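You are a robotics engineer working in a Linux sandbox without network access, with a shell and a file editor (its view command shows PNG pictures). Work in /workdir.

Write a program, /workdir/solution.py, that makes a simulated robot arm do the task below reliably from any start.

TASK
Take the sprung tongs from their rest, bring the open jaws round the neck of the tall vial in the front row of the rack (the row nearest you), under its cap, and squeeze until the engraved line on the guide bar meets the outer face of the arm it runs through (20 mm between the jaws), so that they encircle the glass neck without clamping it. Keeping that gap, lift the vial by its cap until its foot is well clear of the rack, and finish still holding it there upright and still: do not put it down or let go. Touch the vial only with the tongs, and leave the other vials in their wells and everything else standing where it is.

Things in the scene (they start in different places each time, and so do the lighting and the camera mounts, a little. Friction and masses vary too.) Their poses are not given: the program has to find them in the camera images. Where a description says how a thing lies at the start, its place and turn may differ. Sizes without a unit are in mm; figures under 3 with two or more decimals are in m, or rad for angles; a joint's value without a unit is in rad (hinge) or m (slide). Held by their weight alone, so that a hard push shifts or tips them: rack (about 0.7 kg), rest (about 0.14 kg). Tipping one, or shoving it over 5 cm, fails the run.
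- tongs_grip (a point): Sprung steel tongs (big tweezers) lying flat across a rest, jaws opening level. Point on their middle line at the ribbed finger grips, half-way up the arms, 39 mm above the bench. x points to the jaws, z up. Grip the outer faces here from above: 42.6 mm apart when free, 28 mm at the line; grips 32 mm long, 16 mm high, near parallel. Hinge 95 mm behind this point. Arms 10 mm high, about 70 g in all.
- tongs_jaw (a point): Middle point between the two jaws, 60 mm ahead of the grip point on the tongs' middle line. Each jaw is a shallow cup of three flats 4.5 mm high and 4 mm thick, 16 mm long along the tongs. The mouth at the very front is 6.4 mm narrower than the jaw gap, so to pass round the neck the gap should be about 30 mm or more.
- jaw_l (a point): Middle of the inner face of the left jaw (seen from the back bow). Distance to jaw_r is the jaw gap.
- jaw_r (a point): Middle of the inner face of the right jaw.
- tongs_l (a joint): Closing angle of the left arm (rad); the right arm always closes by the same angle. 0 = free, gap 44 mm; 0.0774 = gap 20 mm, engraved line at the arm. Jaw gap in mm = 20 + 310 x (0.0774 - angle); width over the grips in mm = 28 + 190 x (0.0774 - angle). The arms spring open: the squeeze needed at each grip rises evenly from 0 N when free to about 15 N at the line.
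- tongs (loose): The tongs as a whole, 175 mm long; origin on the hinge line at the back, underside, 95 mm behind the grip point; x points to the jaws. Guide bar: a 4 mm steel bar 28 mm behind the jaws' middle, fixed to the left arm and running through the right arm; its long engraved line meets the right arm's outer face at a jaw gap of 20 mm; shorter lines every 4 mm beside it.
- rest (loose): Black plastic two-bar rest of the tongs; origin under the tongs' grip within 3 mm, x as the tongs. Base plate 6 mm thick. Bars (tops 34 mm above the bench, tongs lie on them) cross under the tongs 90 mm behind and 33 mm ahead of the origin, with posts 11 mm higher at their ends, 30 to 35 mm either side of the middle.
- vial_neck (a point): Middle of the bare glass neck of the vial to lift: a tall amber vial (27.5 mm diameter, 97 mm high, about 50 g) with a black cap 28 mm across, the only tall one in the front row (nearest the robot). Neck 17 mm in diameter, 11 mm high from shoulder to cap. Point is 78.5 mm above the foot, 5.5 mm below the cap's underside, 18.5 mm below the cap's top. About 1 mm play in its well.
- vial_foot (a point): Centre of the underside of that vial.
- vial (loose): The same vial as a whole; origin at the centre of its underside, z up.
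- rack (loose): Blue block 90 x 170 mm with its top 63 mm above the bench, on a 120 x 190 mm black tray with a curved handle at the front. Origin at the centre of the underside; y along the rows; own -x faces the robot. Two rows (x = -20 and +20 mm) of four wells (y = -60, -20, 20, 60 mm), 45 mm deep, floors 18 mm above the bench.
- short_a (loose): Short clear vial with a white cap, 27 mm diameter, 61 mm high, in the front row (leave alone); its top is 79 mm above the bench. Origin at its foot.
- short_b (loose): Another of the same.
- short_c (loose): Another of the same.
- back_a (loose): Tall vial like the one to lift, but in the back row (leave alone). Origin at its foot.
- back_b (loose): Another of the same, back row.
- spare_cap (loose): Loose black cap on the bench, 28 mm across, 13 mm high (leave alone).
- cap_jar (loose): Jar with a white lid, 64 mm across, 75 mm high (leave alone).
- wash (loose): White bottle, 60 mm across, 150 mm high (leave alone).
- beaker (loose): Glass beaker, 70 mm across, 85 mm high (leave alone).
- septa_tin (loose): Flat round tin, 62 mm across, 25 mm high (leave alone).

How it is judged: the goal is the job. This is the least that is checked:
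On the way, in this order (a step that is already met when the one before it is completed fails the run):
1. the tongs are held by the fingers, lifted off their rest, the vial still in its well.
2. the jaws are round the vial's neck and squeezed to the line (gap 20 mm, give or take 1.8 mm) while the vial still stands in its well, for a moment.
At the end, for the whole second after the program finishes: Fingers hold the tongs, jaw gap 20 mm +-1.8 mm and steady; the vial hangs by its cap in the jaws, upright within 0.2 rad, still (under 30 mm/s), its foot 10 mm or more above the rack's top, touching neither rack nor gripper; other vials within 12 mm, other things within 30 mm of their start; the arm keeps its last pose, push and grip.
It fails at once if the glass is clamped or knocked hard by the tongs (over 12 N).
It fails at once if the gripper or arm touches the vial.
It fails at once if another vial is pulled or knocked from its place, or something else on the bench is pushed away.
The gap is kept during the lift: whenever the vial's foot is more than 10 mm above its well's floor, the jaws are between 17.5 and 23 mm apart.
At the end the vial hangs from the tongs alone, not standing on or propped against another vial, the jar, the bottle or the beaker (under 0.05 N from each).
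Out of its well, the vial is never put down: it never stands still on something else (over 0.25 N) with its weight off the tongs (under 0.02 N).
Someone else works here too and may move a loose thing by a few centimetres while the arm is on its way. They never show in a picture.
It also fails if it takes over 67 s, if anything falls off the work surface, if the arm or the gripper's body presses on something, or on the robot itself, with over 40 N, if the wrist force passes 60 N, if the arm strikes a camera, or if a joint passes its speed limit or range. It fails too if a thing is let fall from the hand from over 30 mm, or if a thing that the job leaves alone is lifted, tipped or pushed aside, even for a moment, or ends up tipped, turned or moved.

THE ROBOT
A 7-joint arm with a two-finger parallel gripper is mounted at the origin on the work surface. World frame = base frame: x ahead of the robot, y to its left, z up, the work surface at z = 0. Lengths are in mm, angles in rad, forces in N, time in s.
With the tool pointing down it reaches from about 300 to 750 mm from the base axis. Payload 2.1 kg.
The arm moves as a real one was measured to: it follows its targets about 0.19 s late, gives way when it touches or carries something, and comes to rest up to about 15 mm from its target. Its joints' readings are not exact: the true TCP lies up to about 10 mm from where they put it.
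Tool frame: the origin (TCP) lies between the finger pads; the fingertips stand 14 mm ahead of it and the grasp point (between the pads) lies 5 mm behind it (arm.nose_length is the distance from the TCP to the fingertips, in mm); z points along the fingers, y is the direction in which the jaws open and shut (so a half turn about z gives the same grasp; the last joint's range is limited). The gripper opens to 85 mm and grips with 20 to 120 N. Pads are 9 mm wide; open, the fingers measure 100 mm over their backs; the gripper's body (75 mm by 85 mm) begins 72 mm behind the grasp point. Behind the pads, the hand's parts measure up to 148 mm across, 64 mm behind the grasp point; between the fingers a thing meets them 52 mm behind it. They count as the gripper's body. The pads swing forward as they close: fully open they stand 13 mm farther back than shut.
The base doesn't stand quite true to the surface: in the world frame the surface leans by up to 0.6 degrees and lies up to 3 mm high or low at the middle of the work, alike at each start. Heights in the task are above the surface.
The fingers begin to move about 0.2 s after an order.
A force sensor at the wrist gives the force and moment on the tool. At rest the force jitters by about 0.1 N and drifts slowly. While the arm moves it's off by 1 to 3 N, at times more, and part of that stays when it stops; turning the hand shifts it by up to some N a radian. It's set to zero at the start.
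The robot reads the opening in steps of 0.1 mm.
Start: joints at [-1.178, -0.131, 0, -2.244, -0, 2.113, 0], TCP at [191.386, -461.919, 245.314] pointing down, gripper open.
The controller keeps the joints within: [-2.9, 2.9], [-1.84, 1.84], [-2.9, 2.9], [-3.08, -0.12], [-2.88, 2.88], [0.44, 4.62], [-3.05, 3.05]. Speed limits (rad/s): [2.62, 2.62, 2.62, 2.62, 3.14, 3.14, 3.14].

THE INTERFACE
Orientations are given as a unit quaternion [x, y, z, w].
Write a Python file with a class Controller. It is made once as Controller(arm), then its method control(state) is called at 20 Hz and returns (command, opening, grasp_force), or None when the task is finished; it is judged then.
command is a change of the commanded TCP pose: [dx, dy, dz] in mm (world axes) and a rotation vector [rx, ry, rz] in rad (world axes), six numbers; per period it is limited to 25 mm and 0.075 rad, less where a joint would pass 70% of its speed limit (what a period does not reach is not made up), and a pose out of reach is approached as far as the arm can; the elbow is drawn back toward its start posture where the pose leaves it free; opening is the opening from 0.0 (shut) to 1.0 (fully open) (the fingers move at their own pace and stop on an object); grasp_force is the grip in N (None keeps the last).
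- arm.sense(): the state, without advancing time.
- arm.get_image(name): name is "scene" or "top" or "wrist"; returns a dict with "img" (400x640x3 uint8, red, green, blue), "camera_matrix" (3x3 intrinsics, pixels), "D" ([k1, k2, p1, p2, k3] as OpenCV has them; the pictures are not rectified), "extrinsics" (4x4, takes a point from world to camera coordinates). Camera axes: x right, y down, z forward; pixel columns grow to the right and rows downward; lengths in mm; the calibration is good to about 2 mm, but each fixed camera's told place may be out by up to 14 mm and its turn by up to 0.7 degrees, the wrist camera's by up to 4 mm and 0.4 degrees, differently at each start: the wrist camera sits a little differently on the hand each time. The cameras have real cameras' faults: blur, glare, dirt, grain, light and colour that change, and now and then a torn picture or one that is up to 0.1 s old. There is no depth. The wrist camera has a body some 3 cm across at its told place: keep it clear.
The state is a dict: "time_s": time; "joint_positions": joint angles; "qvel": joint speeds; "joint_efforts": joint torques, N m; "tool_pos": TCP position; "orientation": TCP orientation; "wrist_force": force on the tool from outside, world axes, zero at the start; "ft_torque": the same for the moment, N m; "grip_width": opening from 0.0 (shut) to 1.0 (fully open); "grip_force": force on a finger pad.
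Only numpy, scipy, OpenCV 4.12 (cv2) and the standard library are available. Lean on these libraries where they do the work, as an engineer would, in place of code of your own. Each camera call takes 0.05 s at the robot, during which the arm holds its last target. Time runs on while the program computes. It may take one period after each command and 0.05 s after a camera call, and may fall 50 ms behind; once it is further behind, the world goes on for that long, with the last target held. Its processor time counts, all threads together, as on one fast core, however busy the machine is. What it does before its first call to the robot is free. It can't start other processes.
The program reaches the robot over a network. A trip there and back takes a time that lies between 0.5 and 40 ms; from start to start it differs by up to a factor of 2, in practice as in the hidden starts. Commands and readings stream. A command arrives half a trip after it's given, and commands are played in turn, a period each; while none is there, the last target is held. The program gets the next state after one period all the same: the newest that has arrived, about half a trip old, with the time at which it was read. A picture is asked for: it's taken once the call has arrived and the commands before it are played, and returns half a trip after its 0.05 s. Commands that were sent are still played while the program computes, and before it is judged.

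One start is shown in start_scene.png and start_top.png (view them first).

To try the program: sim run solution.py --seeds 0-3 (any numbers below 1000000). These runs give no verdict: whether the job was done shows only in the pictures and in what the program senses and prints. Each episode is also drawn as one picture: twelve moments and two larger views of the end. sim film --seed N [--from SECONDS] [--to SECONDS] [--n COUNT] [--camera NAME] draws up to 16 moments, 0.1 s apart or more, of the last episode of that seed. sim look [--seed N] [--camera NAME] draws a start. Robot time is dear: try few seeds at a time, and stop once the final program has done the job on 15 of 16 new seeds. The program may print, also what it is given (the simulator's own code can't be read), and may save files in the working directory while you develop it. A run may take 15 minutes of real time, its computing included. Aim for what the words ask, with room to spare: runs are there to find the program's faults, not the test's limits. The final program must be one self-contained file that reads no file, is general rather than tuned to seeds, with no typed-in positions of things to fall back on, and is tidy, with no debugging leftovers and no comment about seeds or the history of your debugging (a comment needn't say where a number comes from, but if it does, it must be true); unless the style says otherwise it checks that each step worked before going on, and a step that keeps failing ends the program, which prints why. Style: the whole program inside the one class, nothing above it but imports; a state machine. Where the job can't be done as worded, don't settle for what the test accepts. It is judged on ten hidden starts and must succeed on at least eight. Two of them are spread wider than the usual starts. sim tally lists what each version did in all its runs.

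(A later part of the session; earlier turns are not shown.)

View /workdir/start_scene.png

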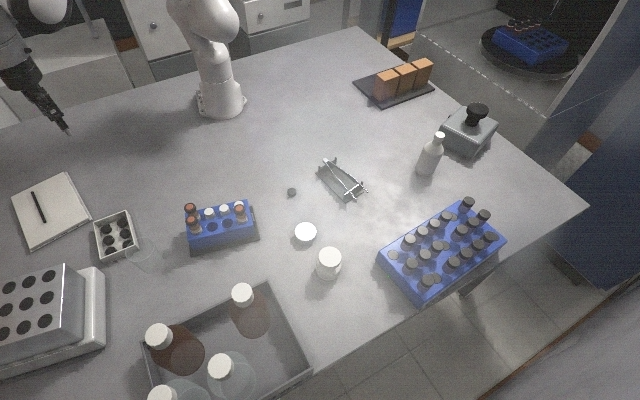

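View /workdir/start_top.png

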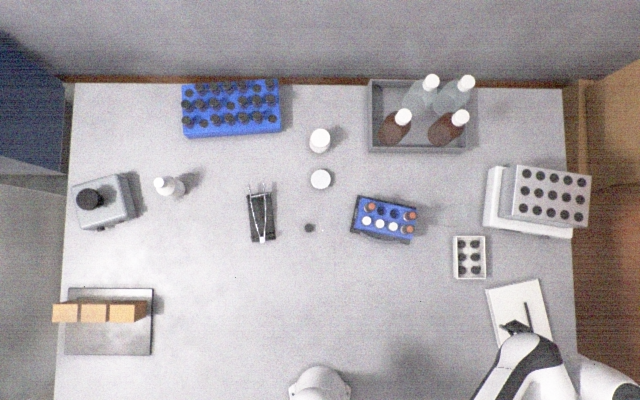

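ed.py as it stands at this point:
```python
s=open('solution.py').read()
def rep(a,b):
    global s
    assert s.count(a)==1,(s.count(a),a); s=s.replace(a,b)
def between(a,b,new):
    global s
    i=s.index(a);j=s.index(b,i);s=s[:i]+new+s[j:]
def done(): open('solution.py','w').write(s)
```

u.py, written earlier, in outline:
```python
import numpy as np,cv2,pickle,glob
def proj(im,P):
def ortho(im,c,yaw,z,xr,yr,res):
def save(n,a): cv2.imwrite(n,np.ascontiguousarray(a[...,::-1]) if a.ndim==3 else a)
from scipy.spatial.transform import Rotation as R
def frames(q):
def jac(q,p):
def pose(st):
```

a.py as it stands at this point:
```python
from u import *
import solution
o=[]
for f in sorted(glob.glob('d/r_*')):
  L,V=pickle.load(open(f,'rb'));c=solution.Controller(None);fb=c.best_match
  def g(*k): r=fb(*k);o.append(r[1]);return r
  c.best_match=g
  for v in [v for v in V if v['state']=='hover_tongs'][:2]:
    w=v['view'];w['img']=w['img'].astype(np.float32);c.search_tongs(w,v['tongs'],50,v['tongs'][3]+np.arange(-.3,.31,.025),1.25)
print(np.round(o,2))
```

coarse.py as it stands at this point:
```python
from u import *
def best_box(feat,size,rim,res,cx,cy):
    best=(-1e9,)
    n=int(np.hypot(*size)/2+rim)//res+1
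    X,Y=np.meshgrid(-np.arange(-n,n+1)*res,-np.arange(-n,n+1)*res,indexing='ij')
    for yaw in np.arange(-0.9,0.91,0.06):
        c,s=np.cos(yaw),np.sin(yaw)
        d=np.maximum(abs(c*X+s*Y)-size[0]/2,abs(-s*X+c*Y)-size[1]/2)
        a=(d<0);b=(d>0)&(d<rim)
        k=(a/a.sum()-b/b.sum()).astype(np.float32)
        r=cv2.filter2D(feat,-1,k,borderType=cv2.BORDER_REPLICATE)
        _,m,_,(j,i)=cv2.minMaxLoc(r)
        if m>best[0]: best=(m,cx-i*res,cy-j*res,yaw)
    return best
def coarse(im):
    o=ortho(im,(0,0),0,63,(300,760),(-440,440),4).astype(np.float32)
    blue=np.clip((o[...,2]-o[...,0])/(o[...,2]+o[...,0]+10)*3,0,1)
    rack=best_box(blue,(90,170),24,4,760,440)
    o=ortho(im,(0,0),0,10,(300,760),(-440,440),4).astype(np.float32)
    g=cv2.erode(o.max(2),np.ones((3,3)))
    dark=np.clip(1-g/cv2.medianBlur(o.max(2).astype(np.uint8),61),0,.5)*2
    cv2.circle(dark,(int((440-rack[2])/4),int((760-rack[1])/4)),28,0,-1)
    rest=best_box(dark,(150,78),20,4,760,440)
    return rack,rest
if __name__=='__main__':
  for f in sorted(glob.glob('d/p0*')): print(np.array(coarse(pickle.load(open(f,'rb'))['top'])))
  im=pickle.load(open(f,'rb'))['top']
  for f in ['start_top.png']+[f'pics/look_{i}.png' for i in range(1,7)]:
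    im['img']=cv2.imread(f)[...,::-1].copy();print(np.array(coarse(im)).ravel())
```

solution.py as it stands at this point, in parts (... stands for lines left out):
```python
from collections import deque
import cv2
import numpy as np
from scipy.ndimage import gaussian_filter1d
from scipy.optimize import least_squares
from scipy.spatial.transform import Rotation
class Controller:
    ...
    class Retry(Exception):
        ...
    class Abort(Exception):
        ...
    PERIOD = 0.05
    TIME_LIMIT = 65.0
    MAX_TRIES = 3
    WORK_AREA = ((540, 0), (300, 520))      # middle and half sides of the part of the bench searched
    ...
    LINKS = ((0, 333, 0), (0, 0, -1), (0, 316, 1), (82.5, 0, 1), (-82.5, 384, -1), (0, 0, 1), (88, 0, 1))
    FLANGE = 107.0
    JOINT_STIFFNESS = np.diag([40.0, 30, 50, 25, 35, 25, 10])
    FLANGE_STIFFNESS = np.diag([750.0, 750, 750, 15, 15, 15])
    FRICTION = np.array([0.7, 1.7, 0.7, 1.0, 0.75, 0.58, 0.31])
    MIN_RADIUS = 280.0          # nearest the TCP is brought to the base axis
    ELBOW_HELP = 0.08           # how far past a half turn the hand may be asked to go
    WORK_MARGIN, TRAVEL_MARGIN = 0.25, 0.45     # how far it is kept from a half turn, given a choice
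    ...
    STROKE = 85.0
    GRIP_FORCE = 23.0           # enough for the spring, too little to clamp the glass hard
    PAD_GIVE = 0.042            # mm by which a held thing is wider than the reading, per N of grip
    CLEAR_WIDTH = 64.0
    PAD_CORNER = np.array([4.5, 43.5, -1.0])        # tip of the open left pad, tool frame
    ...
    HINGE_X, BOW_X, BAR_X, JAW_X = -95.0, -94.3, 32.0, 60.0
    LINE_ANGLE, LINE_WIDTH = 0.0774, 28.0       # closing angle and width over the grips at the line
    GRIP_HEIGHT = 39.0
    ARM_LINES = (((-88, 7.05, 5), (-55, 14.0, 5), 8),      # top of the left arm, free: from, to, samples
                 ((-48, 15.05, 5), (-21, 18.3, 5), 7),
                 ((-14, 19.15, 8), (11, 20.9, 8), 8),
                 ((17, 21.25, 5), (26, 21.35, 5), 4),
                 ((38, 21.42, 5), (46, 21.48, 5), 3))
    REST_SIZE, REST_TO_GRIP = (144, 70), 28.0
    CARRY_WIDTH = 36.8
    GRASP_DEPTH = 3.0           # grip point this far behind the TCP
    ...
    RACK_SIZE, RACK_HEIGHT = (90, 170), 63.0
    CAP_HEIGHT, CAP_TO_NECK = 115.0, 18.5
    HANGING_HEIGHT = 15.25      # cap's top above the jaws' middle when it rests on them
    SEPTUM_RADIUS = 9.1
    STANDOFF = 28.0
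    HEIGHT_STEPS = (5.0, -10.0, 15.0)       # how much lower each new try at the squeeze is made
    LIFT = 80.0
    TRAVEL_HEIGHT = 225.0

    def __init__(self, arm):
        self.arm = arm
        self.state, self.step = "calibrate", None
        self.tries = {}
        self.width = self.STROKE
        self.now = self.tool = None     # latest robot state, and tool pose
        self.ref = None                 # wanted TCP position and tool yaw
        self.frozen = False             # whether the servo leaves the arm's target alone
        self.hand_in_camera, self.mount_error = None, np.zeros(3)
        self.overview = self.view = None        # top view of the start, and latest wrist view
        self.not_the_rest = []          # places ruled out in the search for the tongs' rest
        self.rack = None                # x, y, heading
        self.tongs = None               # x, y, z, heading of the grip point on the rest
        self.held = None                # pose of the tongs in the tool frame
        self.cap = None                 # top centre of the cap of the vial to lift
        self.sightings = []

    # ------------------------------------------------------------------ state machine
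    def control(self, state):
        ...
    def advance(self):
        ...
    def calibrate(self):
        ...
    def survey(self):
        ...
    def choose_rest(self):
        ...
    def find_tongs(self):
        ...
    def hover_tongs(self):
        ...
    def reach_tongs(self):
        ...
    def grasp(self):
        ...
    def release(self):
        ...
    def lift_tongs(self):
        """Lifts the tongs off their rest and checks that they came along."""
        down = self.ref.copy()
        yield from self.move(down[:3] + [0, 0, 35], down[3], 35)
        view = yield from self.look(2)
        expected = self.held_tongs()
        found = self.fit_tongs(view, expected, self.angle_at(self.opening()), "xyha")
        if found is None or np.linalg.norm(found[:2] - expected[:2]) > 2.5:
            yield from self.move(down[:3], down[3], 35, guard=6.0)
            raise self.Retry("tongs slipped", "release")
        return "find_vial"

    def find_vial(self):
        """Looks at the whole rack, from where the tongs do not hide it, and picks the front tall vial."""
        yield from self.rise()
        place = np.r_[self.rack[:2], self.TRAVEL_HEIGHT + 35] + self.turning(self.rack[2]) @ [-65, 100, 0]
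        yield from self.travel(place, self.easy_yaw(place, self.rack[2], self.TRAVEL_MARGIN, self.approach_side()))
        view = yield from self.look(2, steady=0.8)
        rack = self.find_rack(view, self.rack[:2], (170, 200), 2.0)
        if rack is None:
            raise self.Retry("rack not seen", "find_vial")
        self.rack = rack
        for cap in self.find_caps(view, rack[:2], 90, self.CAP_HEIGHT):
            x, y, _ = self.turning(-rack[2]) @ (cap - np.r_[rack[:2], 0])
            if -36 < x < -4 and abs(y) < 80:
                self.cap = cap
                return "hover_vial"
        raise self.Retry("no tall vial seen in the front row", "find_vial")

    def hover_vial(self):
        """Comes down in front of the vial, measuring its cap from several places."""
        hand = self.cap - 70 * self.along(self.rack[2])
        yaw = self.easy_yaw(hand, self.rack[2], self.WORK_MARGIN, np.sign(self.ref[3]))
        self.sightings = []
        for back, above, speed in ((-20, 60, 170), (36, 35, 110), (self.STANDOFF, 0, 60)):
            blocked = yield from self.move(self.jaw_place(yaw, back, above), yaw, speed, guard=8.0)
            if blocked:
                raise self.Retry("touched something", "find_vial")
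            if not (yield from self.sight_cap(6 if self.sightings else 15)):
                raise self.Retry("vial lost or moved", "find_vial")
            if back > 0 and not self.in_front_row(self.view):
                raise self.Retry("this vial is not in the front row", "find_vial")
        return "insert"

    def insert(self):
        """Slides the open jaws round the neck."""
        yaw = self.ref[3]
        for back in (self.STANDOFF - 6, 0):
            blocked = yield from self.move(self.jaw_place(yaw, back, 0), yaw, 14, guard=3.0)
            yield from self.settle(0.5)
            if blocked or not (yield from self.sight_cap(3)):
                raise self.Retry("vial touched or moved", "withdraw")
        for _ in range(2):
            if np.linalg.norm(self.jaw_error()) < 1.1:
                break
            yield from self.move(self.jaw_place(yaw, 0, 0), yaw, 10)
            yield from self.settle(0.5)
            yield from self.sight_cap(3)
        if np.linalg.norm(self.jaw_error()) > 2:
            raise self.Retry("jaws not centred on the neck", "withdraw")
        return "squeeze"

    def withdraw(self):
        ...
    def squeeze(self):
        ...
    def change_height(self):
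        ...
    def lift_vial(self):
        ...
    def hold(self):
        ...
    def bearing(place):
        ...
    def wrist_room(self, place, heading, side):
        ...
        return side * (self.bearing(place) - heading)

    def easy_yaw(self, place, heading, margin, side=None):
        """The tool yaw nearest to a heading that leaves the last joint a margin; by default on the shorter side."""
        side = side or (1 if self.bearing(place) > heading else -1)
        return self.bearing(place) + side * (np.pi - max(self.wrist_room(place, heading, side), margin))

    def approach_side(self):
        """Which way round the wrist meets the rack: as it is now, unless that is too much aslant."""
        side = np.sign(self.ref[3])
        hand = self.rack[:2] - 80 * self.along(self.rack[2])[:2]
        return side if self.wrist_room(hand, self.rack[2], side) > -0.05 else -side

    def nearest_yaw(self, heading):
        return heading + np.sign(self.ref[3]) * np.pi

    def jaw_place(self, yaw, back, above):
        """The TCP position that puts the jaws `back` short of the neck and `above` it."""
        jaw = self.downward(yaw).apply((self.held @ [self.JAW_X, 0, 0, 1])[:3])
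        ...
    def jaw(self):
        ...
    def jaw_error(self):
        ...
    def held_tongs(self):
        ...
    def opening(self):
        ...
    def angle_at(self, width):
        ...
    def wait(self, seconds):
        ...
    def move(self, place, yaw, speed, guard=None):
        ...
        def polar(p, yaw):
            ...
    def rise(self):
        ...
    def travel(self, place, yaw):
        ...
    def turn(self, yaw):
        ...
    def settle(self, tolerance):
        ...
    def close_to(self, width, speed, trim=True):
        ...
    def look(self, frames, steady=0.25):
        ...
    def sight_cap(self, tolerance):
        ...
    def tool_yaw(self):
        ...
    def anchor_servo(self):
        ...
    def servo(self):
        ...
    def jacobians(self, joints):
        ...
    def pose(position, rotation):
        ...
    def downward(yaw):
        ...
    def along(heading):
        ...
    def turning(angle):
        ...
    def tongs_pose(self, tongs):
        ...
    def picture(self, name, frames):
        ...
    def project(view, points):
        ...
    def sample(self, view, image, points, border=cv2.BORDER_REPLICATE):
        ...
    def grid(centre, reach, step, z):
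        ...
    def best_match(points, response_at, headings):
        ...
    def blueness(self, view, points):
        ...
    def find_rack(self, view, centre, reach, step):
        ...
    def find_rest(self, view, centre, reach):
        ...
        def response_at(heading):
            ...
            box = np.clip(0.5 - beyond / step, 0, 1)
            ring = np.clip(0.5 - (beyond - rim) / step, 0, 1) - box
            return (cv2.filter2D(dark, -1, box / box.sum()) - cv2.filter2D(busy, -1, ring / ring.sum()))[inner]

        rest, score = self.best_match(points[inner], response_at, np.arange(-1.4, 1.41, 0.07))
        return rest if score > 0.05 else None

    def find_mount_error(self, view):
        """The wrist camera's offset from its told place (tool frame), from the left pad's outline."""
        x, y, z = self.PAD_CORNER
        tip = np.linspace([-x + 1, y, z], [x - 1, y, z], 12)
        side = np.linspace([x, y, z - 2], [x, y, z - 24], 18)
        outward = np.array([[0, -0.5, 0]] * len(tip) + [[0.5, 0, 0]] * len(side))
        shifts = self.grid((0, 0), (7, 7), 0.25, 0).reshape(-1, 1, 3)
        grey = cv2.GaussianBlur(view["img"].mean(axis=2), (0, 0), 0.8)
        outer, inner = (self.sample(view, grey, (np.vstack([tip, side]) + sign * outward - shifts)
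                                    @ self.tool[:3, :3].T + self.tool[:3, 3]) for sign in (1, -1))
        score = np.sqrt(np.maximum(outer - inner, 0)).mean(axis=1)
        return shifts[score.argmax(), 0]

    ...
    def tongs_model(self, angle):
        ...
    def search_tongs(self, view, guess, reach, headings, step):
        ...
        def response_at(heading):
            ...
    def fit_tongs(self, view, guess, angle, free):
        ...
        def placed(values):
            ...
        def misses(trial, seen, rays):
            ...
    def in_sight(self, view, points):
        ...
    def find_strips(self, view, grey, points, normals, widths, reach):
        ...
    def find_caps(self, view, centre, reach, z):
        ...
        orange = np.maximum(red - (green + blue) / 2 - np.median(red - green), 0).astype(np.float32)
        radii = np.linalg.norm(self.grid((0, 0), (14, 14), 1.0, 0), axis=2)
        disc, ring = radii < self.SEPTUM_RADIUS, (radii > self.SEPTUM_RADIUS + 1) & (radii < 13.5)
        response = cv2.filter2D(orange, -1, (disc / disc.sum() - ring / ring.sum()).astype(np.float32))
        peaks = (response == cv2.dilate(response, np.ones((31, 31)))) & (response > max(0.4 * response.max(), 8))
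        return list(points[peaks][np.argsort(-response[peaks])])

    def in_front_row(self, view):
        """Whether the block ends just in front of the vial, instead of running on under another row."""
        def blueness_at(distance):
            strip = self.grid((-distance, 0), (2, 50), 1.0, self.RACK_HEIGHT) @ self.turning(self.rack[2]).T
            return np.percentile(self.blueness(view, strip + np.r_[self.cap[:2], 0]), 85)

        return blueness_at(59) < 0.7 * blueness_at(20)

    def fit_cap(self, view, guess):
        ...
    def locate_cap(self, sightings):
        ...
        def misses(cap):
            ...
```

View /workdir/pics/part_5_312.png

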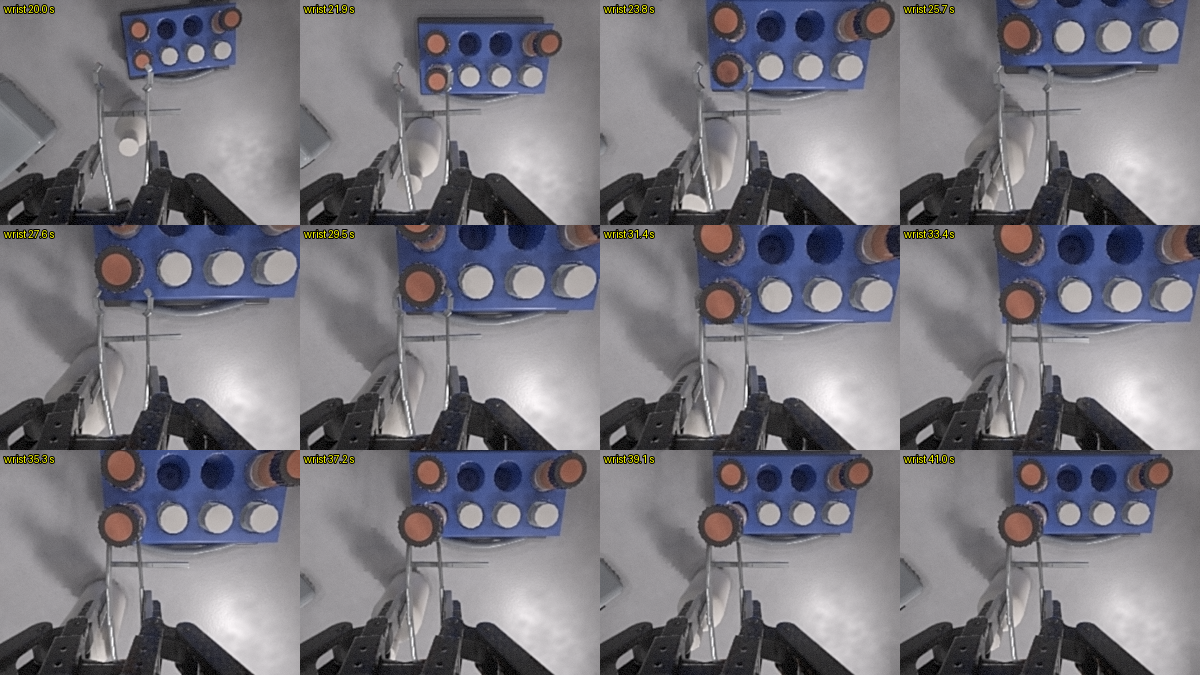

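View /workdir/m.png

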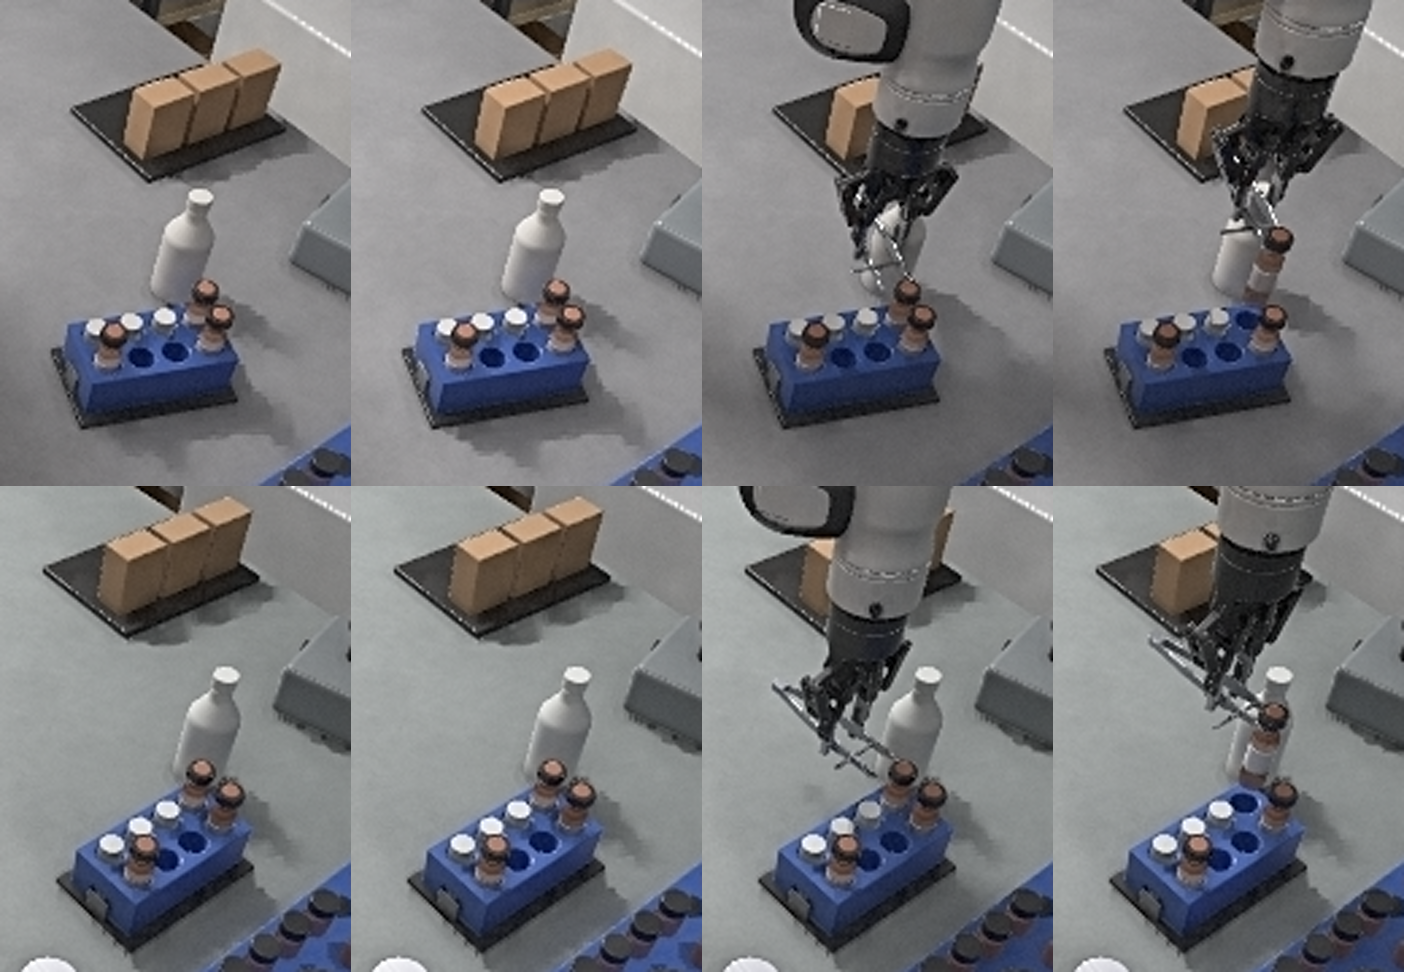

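```bash
cd /workdir; cp solution.py v_prev.py; for s in 312 309 310 202 204 315 302 209; do sim look --seed $s --camera top; done; python3 - <<'E'
from ed import *
rep('''    def find_mount_error''','''    def find_bottle(self, view, rack):
        """The place near the front of the rack where a bottle's outline fits best, or None."""
        places = self.grid(rack[:2] - 80 * self.along(rack[2])[:2], (180, 240), 4.0, 0.0).reshape(-1, 1, 3)
        radius, height, angle = np.array([(radius, height, angle) for radius, height, angles in self.BOTTLE_OUTLINE
                                          for angle in np.radians(angles)]).T
        away = places - view["to_world"][:3, 3]
        angle = angle + np.arctan2(away[..., 1], away[..., 0])
        outward = np.dstack([np.cos(angle), np.sin(angle), 0 * angle])
        outline = places + radius[:, None] * outward + height[:, None] * [0, 0, 1]
        grey = np.log(cv2.GaussianBlur(view["img"].mean(axis=2), (0, 0), 0.7) + 10)
        inside, outside = (self.sample(view, grey, outline + shift * outward) for shift in (-3.5, 3.5))
        score = np.minimum(np.maximum(inside - outside, (outside - inside) / 3), 0.15).mean(axis=1) / 0.15
        score[np.linalg.norm(places[:, 0, :2] - rack[:2], axis=1) < 90] = 0
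        self.dbg = score.max()
        return places[score.argmax(), 0, :2]

    def find_mount_error''')
rep('''    TRAVEL_HEIGHT = 225.0
''','''    TRAVEL_HEIGHT = 225.0

    # The bottle, the one loose thing taller than the tongs are carried. Its outline as seen from
    # above: (radius, height, angles in degrees from the side that faces away from the camera).
    BOTTLE_OUTLINE = ((30, 3, range(90, 271, 20)), (30, 35, (90, 270)), (30, 65, (90, 270)),
                      (30, 95, (50, 70, 90, 270, 290, 310)), (15, 150, range(0, 360, 30)))
''')
done()
E
cat > a.py <<'E'
from u import *
import solution,time
class A:
    def get_image(s,n): return s.im
a=A();a.im=pickle.load(open(sorted(glob.glob('d/p0*'))[0],'rb'))['top'];o=[]
for i in list(range(1,7))+list(range(32,76)):
  a.im['img']=cv2.imread(f'pics/look_{i}.png')[...,::-1].copy();c=solution.Controller(a);v=c.picture('top',1)
  rack=c.find_rack(v,*c.WORK_AREA,4.);c.not_the_rest=[rack];r=c.find_rest(v,*c.WORK_AREA)
  t=time.process_time();b=c.find_bottle(v,rack);t=time.process_time()-t;s1=c.dbg
  B=c.find_bottle(v,np.array([650,330,0.]));s2=c.dbg
  im=a.im['img'].copy()
  for p,col in((b,(255,0,0)),(B,(0,255,0))):
    cv2.polylines(im,[c.project(v,np.array([[*p,0],[*p,150]])).round().astype(np.int32)+(col[0]>0)*2],False,col)
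  im=im[130:330,130:410].copy();cv2.putText(im,'%.2f %.2f'%(s1,s2),(2,195),0,.5,(255,255,0));o.append(im)
  print(i,B,'to rack',(c.turning(-rack[2])[:2,:2]@(B-rack[:2])).round(),'to grip',(c.turning(-r[2])[:2,:2]@(B-r[:2])-[28,0]).round(),round(s1,2),round(s2,2),round(t,2))
save('m.png',np.vstack([np.hstack(o[i:i+5]) for i in range(0,50,5)]))
E
python3 a.py
```

View /workdir/m.png

```text
picture: /workdir/pics/look_68.png
picture: /workdir/pics/look_69.png
picture: /workdir/pics/look_70.png
picture: /workdir/pics/look_71.png
picture: /workdir/pics/look_72.png
picture: /workdir/pics/look_73.png
picture: /workdir/pics/look_74.png
picture: /workdir/pics/look_75.png
1 [514. 454.] to rack [256. 519.] to grip [ 78. 172.] 0.5 0.78 0.12
2 [534. 282.] to rack [-17. -42.] to grip [-145.  419.] 0.69 0.8 0.1
3 [562. 450.] to rack [ 84. 660.] to grip [-66. 261.] 0.76 0.68 0.12
4 [590. 414.] to rack [-87. 292.] to grip [ 55. 660.] 0.61 0.89 0.1
5 [566. 478.] to rack [-60. 698.] to grip [-195.  261.] 0.72 0.7 0.11
6 [534. 474.] to rack [-60. 161.] to grip [-242.  677.] 0.83 0.85 0.13
32 [534. 450.] to rack [-166.  519.] to grip [-77. 267.] 0.58 0.68 0.12
33 [570. 446.] to rack [ 24. 253.] to grip [ 68. 709.] 0.74 0.81 0.12
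34 [690. 178.] to rack [-1. 10.] to grip [ 86. 394.] 0.68 0.82 0.1
35 [562. 486.] to rack [ 16. 252.] to grip [  2. 682.] 0.59 0.81 0.13
36 [558.  98.] to rack [-15. -37.] to grip [ 38. 283.] 0.57 0.77 0.11
37 [542. 150.] to rack [-31. -65.] to grip [  8. 309.] 0.74 0.81 0.12
38 [566. 474.] to rack [-74. 196.] to grip [398. 571.] 0.76 0.79 0.13
39 [666. 202.] to rack [ 12. -59.] to grip [152. 377.] 0.72 0.71 0.12
40 [546. 302.] to rack [-28.  12.] to grip [ 36. 547.] 0.7 0.81 0.13
41 [474. 106.] to rack [-17. -32.] to grip [237. 259.] 0.43 0.76 0.11
42 [518. 438.] to rack [-25. 166.] to grip [212. 570.] 0.92 0.93 0.13
43 [598. 426.] to rack [-62. 653.] to grip [ 77. 117.] 0.74 0.72 0.13
44 [570. 494.] to rack [-103.  527.] to grip [-207.  174.] 0.61 0.89 0.12
45 [526. 466.] to rack [194. 497.] to grip [-56. 254.] 0.49 0.89 0.12
46 [582. 486.] to rack [ 60. 739.] to grip [-194.  290.] 0.65 0.69 0.13
47 [594. 410.] to rack [-27. 489.] to grip [-11. 161.] 0.62 0.73 0.13
48 [518. 122.] to rack [-17.   3.] to grip [-56. 394.] 0.38 0.77 0.12
49 [610. 178.] to rack [-28. -65.] to grip [285. 225.] 0.78 0.77 0.12
50 [574. 426.] to rack [  7. 572.] to grip [ 41. 242.] 0.48 0.87 0.1
51 [606. 458.] to rack [163. 588.] to grip [153. 143.] 0.44 0.66 0.12
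52 [522. 466.] to rack [158. 591.] to grip [173. 325.] 0.63 0.83 0.1
53 [554. 466.] to rack [192. 530.] to grip [210. 126.] 0.53 0.77 0.12
54 [566. 466.] to rack [-29. 559.] to grip [148. 209.] 0.68 0.78 0.11
55 [494. 426.] to rack [-34. 570.] to grip [-107.  108.] 0.72 0.73 0.11
56 [594. 482.] to rack [ 31. 643.] to grip [139.  77.] 0.7 0.78 0.11
57 [546. 450.] to rack [-136.  565.] to grip [-30. 169.] 0.7 0.93 0.12
58 [530. 418.] to rack [ 84. 660.] to grip [-67. 194.] 0.7 0.93 0.12
59 [546. 450.] to rack [-108.  552.] to grip [-41. 308.] 0.54 0.69 0.11
60 [554. 398.] to rack [-54. 167.] to grip [ -6. 510.] 0.98 0.97 0.11
61 [618. 430.] to rack [ 68. 296.] to grip [161. 550.] 0.66 0.9 0.12
62 [530. 506.] to rack [-20. 157.] to grip [-335.  537.] 0.99 0.99 0.12
63 [654. 138.] to rack [-9.  9.] to grip [ 70. 489.] 0.57 0.78 0.12
64 [566. 438.] to rack [-108.  615.] to grip [-112.  125.] 0.7 0.52 0.09
65 [626. 458.] to rack [222. 551.] to grip [-76. 156.] 0.67 0.82 0.12
66 [554. 470.] to rack [ 80. 540.] to grip [-39. 306.] 0.61 0.73 0.11
67 [550. 462.] to rack [-54. 271.] to grip [314. 421.] 0.72 0.81 0.12
68 [502. 442.] to rack [-133.   98.] to grip [-91. 745.] 0.85 0.87 0.1
69 [566. 454.] to rack [-81. 163.] to grip [ 82. 592.] 0.77 0.78 0.11
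70 [562. 450.] to rack [-80. 167.] to grip [ 94. 736.] 0.97 0.96 0.11
71 [574. 218.] to rack [-31. -68.] to grip [314. 371.] 0.75 0.77 0.1
72 [514. 378.] to rack [-20.   3.] to grip [-333.  520.] 0.44 0.82 0.1
73 [418. 502.] to rack [-61. 171.] to grip [291. 603.] 0.93 0.9 0.12
74 [462. 518.] to rack [ -2. 732.] to grip [-31. 150.] 0.68 0.94 0.09
75 [518. 422.] to rack [-96. 611.] to grip [91. 88.] 0.5 0.79 0.12
```

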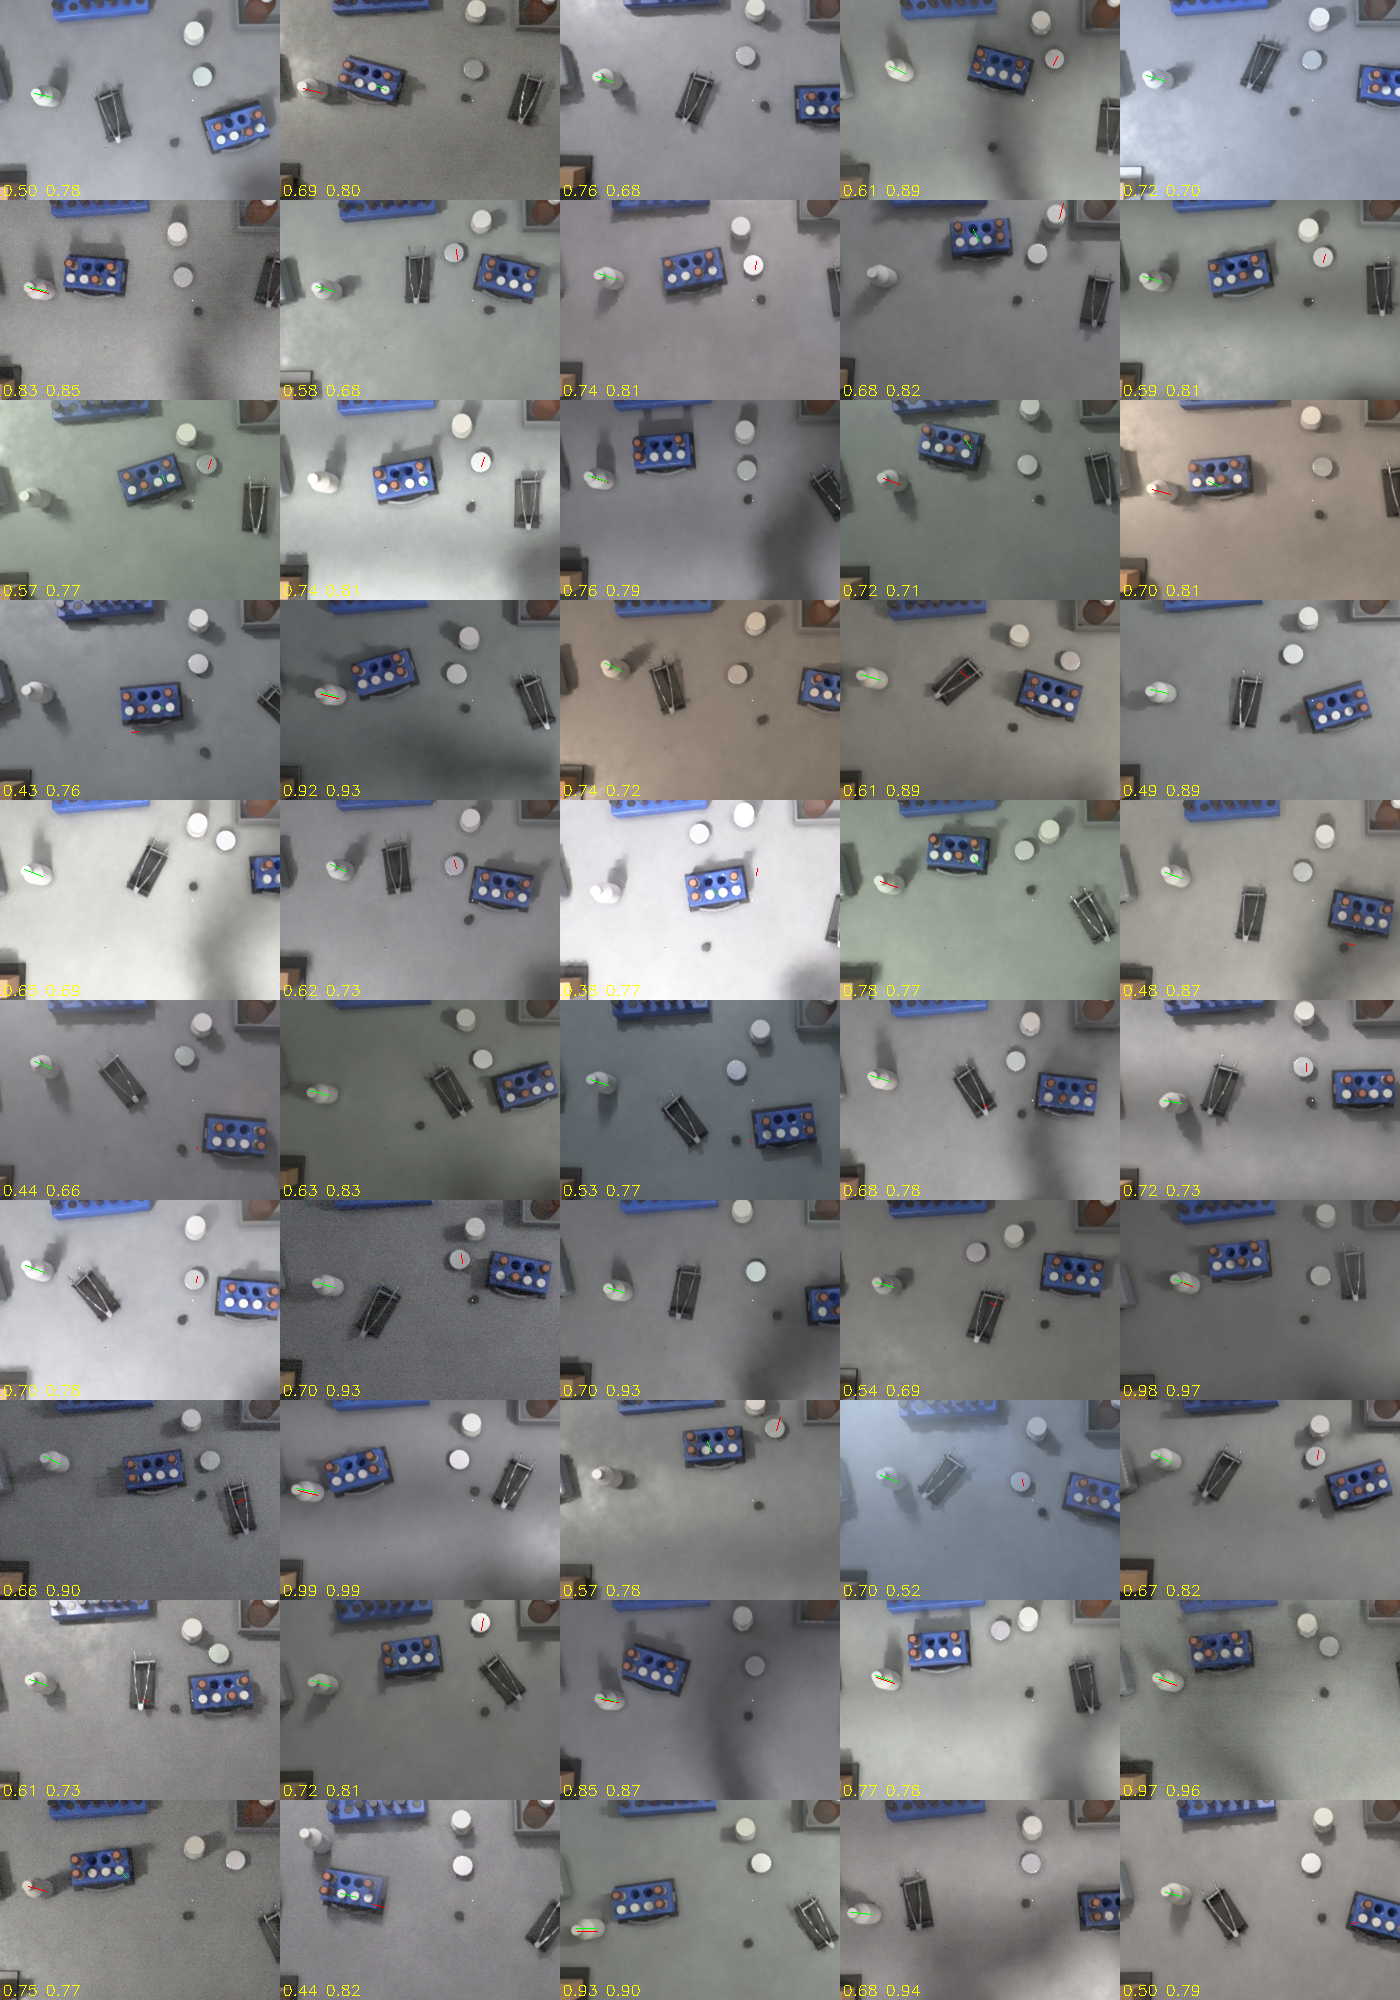

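```bash
cd /workdir; python3 - <<'E'
from ed import *
between('    def find_bottle','    def find_mount_error','''    def find_obstacles(self, view, rack):
        """Where the bottle may stand near the front of the rack: (offset from the rack, weight) for
        each place at which its outline fits the picture well."""
        points = self.grid(rack[:2] - 80 * self.along(rack[2])[:2], (180, 240), 4.0, 0.0)
        places = points.reshape(-1, 1, 3)
        radius, height, angle = np.array([(radius, height, angle) for radius, height, angles in self.BOTTLE_OUTLINE
                                          for angle in np.radians(angles)]).T
        away = places - view["to_world"][:3, 3]
        angle = angle + np.arctan2(away[..., 1], away[..., 0])
        outward = np.dstack([np.cos(angle), np.sin(angle), 0 * angle])
        outline = places + radius[:, None] * outward + height[:, None] * [0, 0, 1]
        grey = np.log(cv2.GaussianBlur(view["img"].mean(axis=2), (0, 0), 0.7) + 10)
        inside, outside = (self.sample(view, grey, outline + shift * outward) for shift in (-3.5, 3.5))
        contrast = np.maximum(inside - outside, (outside - inside) / 3)
        score = np.minimum(contrast / 0.15, 1).mean(axis=1).reshape(points.shape[:2])
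        offsets = points[..., :2] - rack[:2]
        score[(abs(offsets @ self.turning(rack[2])[:2, :2]) < (85, 120)).all(axis=2)] = 0
        peaks = (score == cv2.dilate(score, np.ones((25, 25)))) & (score > 0.5)
        return list(zip(offsets[peaks], 15 * (score[peaks] - 0.48)))

''')
between('    def find_vial','    def insert','''    def check_way(self):
        """With the hand still away from it, looks again from above at the rack and what stands near it."""
        for view in (self.picture("top", 2), self.overview):
            rack = self.find_rack(view, *self.WORK_AREA, 4.0)
            if rack is not None and np.linalg.norm(rack[:2] - self.rack[:2]) < 100:
                break
        self.rack, self.obstacles = rack, self.find_obstacles(view, rack)
        self.cap = self.front_cap(view)
        if self.cap is None:
            self.cap = np.r_[rack[:2], self.CAP_HEIGHT]
        yield
        return "find_vial"

    def find_vial(self):
        """Looks at the whole rack, from where the tongs do not hide it, and picks the front tall vial."""
        yield from self.rise()
        side = np.sign(self.approach_yaw())
        place = middle = np.r_[self.rack[:2], self.TRAVEL_HEIGHT + 35]
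        for _ in range(3):
            place = middle + self.turning(self.easy_yaw(place, self.rack[2], self.TRAVEL_MARGIN, side)) @ [55, -110, 0]
        yield from self.travel(place, self.easy_yaw(place, self.rack[2], self.TRAVEL_MARGIN, side))
        view = yield from self.look(2, steady=0.8)
        rack = self.find_rack(view, self.rack[:2], (180, 200), 2.0)
        if rack is None:
            raise self.Retry("rack not seen", "find_vial")
        self.rack = rack
        cap = self.front_cap(view)
        if cap is None:
            raise self.Retry("no tall vial seen in the front row", "find_vial")
        self.cap = cap
        return "hover_vial"

    def hover_vial(self):
        """Comes down in front of the vial, measuring its cap from several places."""
        yaw = self.approach_yaw()
        if abs(yaw - self.ref[3]) > 0.5:
            yield from self.travel(self.jaw_place(yaw, 0, 120), yaw)
        self.sightings = []
        for back, above, speed in ((-20, 65, 170), (36, 35, 110), (self.STANDOFF, 0, 60)):
            blocked = yield from self.move(self.jaw_place(yaw, back, above), yaw, speed, guard=8.0)
            if blocked:
                raise self.Retry("touched something", "find_vial")
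            if not (yield from self.sight_cap(6 if self.sightings else 15)):
                raise self.Retry("vial lost or moved", "find_vial")
            if back > 0 and not self.in_front_row(self.view):
                raise self.Retry("this vial is not in the front row", "find_vial")
        return "insert"

''')
rep('''            raise self.Retry("tongs slipped", "release")
        return "find_vial"''','''            raise self.Retry("tongs slipped", "release")
        return "check_way"''')
between('    def approach_side','    def nearest_yaw','''    def approach_yaw(self):
        """The tool yaw at which to meet the vial: square to the rack if possible, but with hand and
        tongs clear of the bottle, the last joint off its stop, and no needless full turn of the wrist."""
        options = []
        for slant in np.arange(-self.MAX_SLANT, self.MAX_SLANT + 0.01, 0.05):
            heading = self.rack[2] + slant
            back = -self.along(heading)[:2]
            cost = slant ** 2
            for offset, weight in self.obstacles:
                beside = self.rack[:2] + offset - self.cap[:2]
                distance = np.linalg.norm(beside - np.clip(beside @ back, *self.SWEPT) * back)
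                cost += weight * (max(self.CLEARANCE - distance, 0) / 40) ** 2
            for side in (1, -1):
                if self.wrist_room(self.cap[:2] + 70 * back, heading, side) >= self.WORK_MARGIN:
                    options.append((cost + 0.1 * (side != np.sign(self.ref[3])), heading + side * np.pi))
        return min(options)[1]

''')
rep('''    def in_front_row(''','''    def front_cap(self, view):
        """The position of the clearest tall vial's cap in the rack's front row, or None."""
        for cap in self.find_caps(view, self.rack[:2], 90, self.CAP_HEIGHT):
            x, y, _ = self.turning(-self.rack[2]) @ (cap - np.r_[self.rack[:2], 0])
            if -36 < x < -4 and abs(y) < 80:
                return cap
        return None

    def in_front_row(''')
rep('''(15, 150, range(0, 360, 30)))
''','''(15, 150, range(0, 360, 30)))
    SWEPT = (30.0, 205.0)       # hand and tongs come this far in front of the vial: from, to
    CLEARANCE = 110.0           # wanted between the tongs' middle line and the bottle's axis
    MAX_SLANT = 0.9
''')
rep("        self.sightings = []\n\n    # ---","        self.sightings, self.obstacles = [], []\n\n    # ---")
done()
E
awk 'length>120{print FILENAME": "FNR}' solution.py
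cat > a.py <<'E'
from u import *
import solution,time
class A:
    def get_image(s,n): return s.im
a=A();a.im=pickle.load(open(sorted(glob.glob('d/p0*'))[0],'rb'))['top'];o=[]
for i in list(range(1,7))+list(range(32,76)):
  a.im['img']=cv2.imread(f'pics/look_{i}.png')[...,::-1].copy();c=solution.Controller(a);v=c.picture('top',1)
  c.rack=rack=c.find_rack(v,*c.WORK_AREA,4.);c.obstacles=c.find_obstacles(v,rack);c.cap=c.front_cap(v);ok=c.cap is not None
  if not ok: c.cap=np.r_[rack[:2],115]
  o=[]
  for sd in(1,-1): c.ref=np.array([0,0,0,3.*sd]);y=c.approach_yaw();o+=[np.sign(y),y-np.sign(y)*np.pi-rack[2]]
  print(i,ok,np.round(o,2),[((p@c.turning(rack[2])[:2,:2]).round().tolist(),round(float(w),1)) for p,w in c.obstacles])
E
python3 a.py
```

```text
1 True [-1.  0. -1.  0.] [([-69.0, -253.0], 0.3)]
2 True [1.   0.25 1.   0.25] [([-78.0, 159.0], 3.1), ([-100.0, 245.0], 0.4)]
3 True [-1.  0. -1.  0.] [([-124.0, -224.0], 4.2)]
4 True [1. 0. 1. 0.] [([68.0, -148.0], 1.9)]
5 True [-1.    0.05 -1.    0.05] [([-146.0, -199.0], 3.1), ([-89.0, -207.0], 3.5), ([49.0, 243.0], 1.9)]
6 True [1. 0. 1. 0.] [([-59.0, 159.0], 5.3)]
32 True [ 1.   -0.05  1.   -0.05] [([32.0, 171.0], 1.5)]
33 True [ 1.   -0.15  1.   -0.15] [([-24.0, -185.0], 3.9), ([-9.0, -126.0], 0.8)]
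34 True [ 1.   -0.15  1.   -0.15] [([-64.0, -170.0], 2.8), ([59.0, -246.0], 3.0)]
35 True [ 1.   -0.05  1.   -0.05] [([-2.0, -255.0], 1.6)]
36 True [ 1.   -0.25 -1.    0.25] [([-8.0, -177.0], 1.3)]
37 True [1. 0. 1. 0.] [([10.0, -238.0], 3.9)]
38 True [1. 0. 1. 0.] [([-72.0, 196.0], 4.3), ([51.0, -245.0], 2.0)]
39 True [1. 0. 1. 0.] [([-142.0, 146.0], 3.6)]
40 True [1. 0. 1. 0.] [([-29.0, 176.0], 3.3)]
41 True [1. 0. 1. 0.] []
42 True [ 1.   -0.15  1.   -0.15] [([-26.0, 168.0], 6.6), ([-60.0, -215.0], 4.3), ([36.0, -276.0], 4.5)]
43 True [-1.  0. -1.  0.] [([-83.0, -210.0], 3.9)]
44 True [1. 0. 1. 0.] [([-14.0, 269.0], 1.9), ([109.0, -28.0], 1.2)]
45 True [-1.  0. -1.  0.] []
46 True [-1.  -0.2 -1.  -0.2] [([-194.0, -145.0], 2.6), ([107.0, 160.0], 0.7)]
47 True [ 1.   -0.25 -1.    0.25] [([49.0, 155.0], 2.1)]
48 True [ 1.   -0.05  1.   -0.05] []
49 True [1. 0. 1. 0.] [([-111.0, 194.0], 4.6), ([29.0, -206.0], 1.8)]
50 True [ 1.  -0.3 -1.   0.2] []
51 True [-1.  0. -1.  0.] []
52 True [-1.  0. -1.  0.] [([-194.0, -209.0], 2.3), ([-16.0, 223.0], 1.0), ([115.0, 98.0], 2.2)]
53 True [-1.  0. -1.  0.] []
54 True [ 1.   -0.25 -1.    0.25] [([-64.0, 241.0], 2.9), ([77.0, 165.0], 1.8)]
55 True [-1.  0. -1.  0.] [([-108.0, -236.0], 1.1), ([68.0, 180.0], 3.6)]
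56 True [-1.  0. -1.  0.] [([44.0, 165.0], 3.3)]
57 True [ 1.   -0.25 -1.    0.25] [([17.0, 187.0], 3.3)]
58 True [-1.  0. -1.  0.] [([-98.0, -199.0], 3.2)]
59 True [ 1.   -0.25 -1.    0.25] [([-119.0, 233.0], 0.9)]
60 True [1. 0. 1. 0.] [([-54.0, 166.0], 7.4), ([-72.0, -241.0], 3.5)]
61 True [ 1.   -0.05  1.   -0.05] [([-187.0, -229.0], 1.6), ([-120.0, -237.0], 2.7), ([5.0, -171.0], 2.5)]
62 True [ 1.   -0.05  1.   -0.05] [([-20.0, 158.0], 7.7)]
63 True [ 1.   -0.05  1.   -0.05] [([51.0, -197.0], 1.3)]
64 True [ 1.  -0.3 -1.   0.2] [([-14.0, 235.0], 3.3)]
65 True [-1.  0. -1.  0.] [([122.0, 104.0], 2.9)]
66 True [-1.  0. -1.  0.] [([-0.0, 234.0], 1.9), ([79.0, 228.0], 1.7)]
67 True [1. 0. 1. 0.] [([-75.0, -242.0], 1.1), ([68.0, -222.0], 3.6)]
68 True [1.   0.65 1.   0.65] [([-130.0, 97.0], 5.6)]
69 True [1.   0.15 1.   0.15] [([-82.0, 164.0], 4.4), ([37.0, -195.0], 0.9)]
70 True [1. 0. 1. 0.] [([-83.0, 164.0], 7.3)]
71 True [1. 0. 1. 0.] [([-45.0, 194.0], 4.1)]
72 True [1. 0. 1. 0.] []
73 True [1. 0. 1. 0.] [([-230.0, 256.0], 4.4), ([-63.0, 175.0], 6.7)]
74 True [-1.  0. -1.  0.] [([-108.0, -192.0], 2.1), ([-52.0, -204.0], 3.1)]
75 True [-1.  0. -1.  0.] []
```

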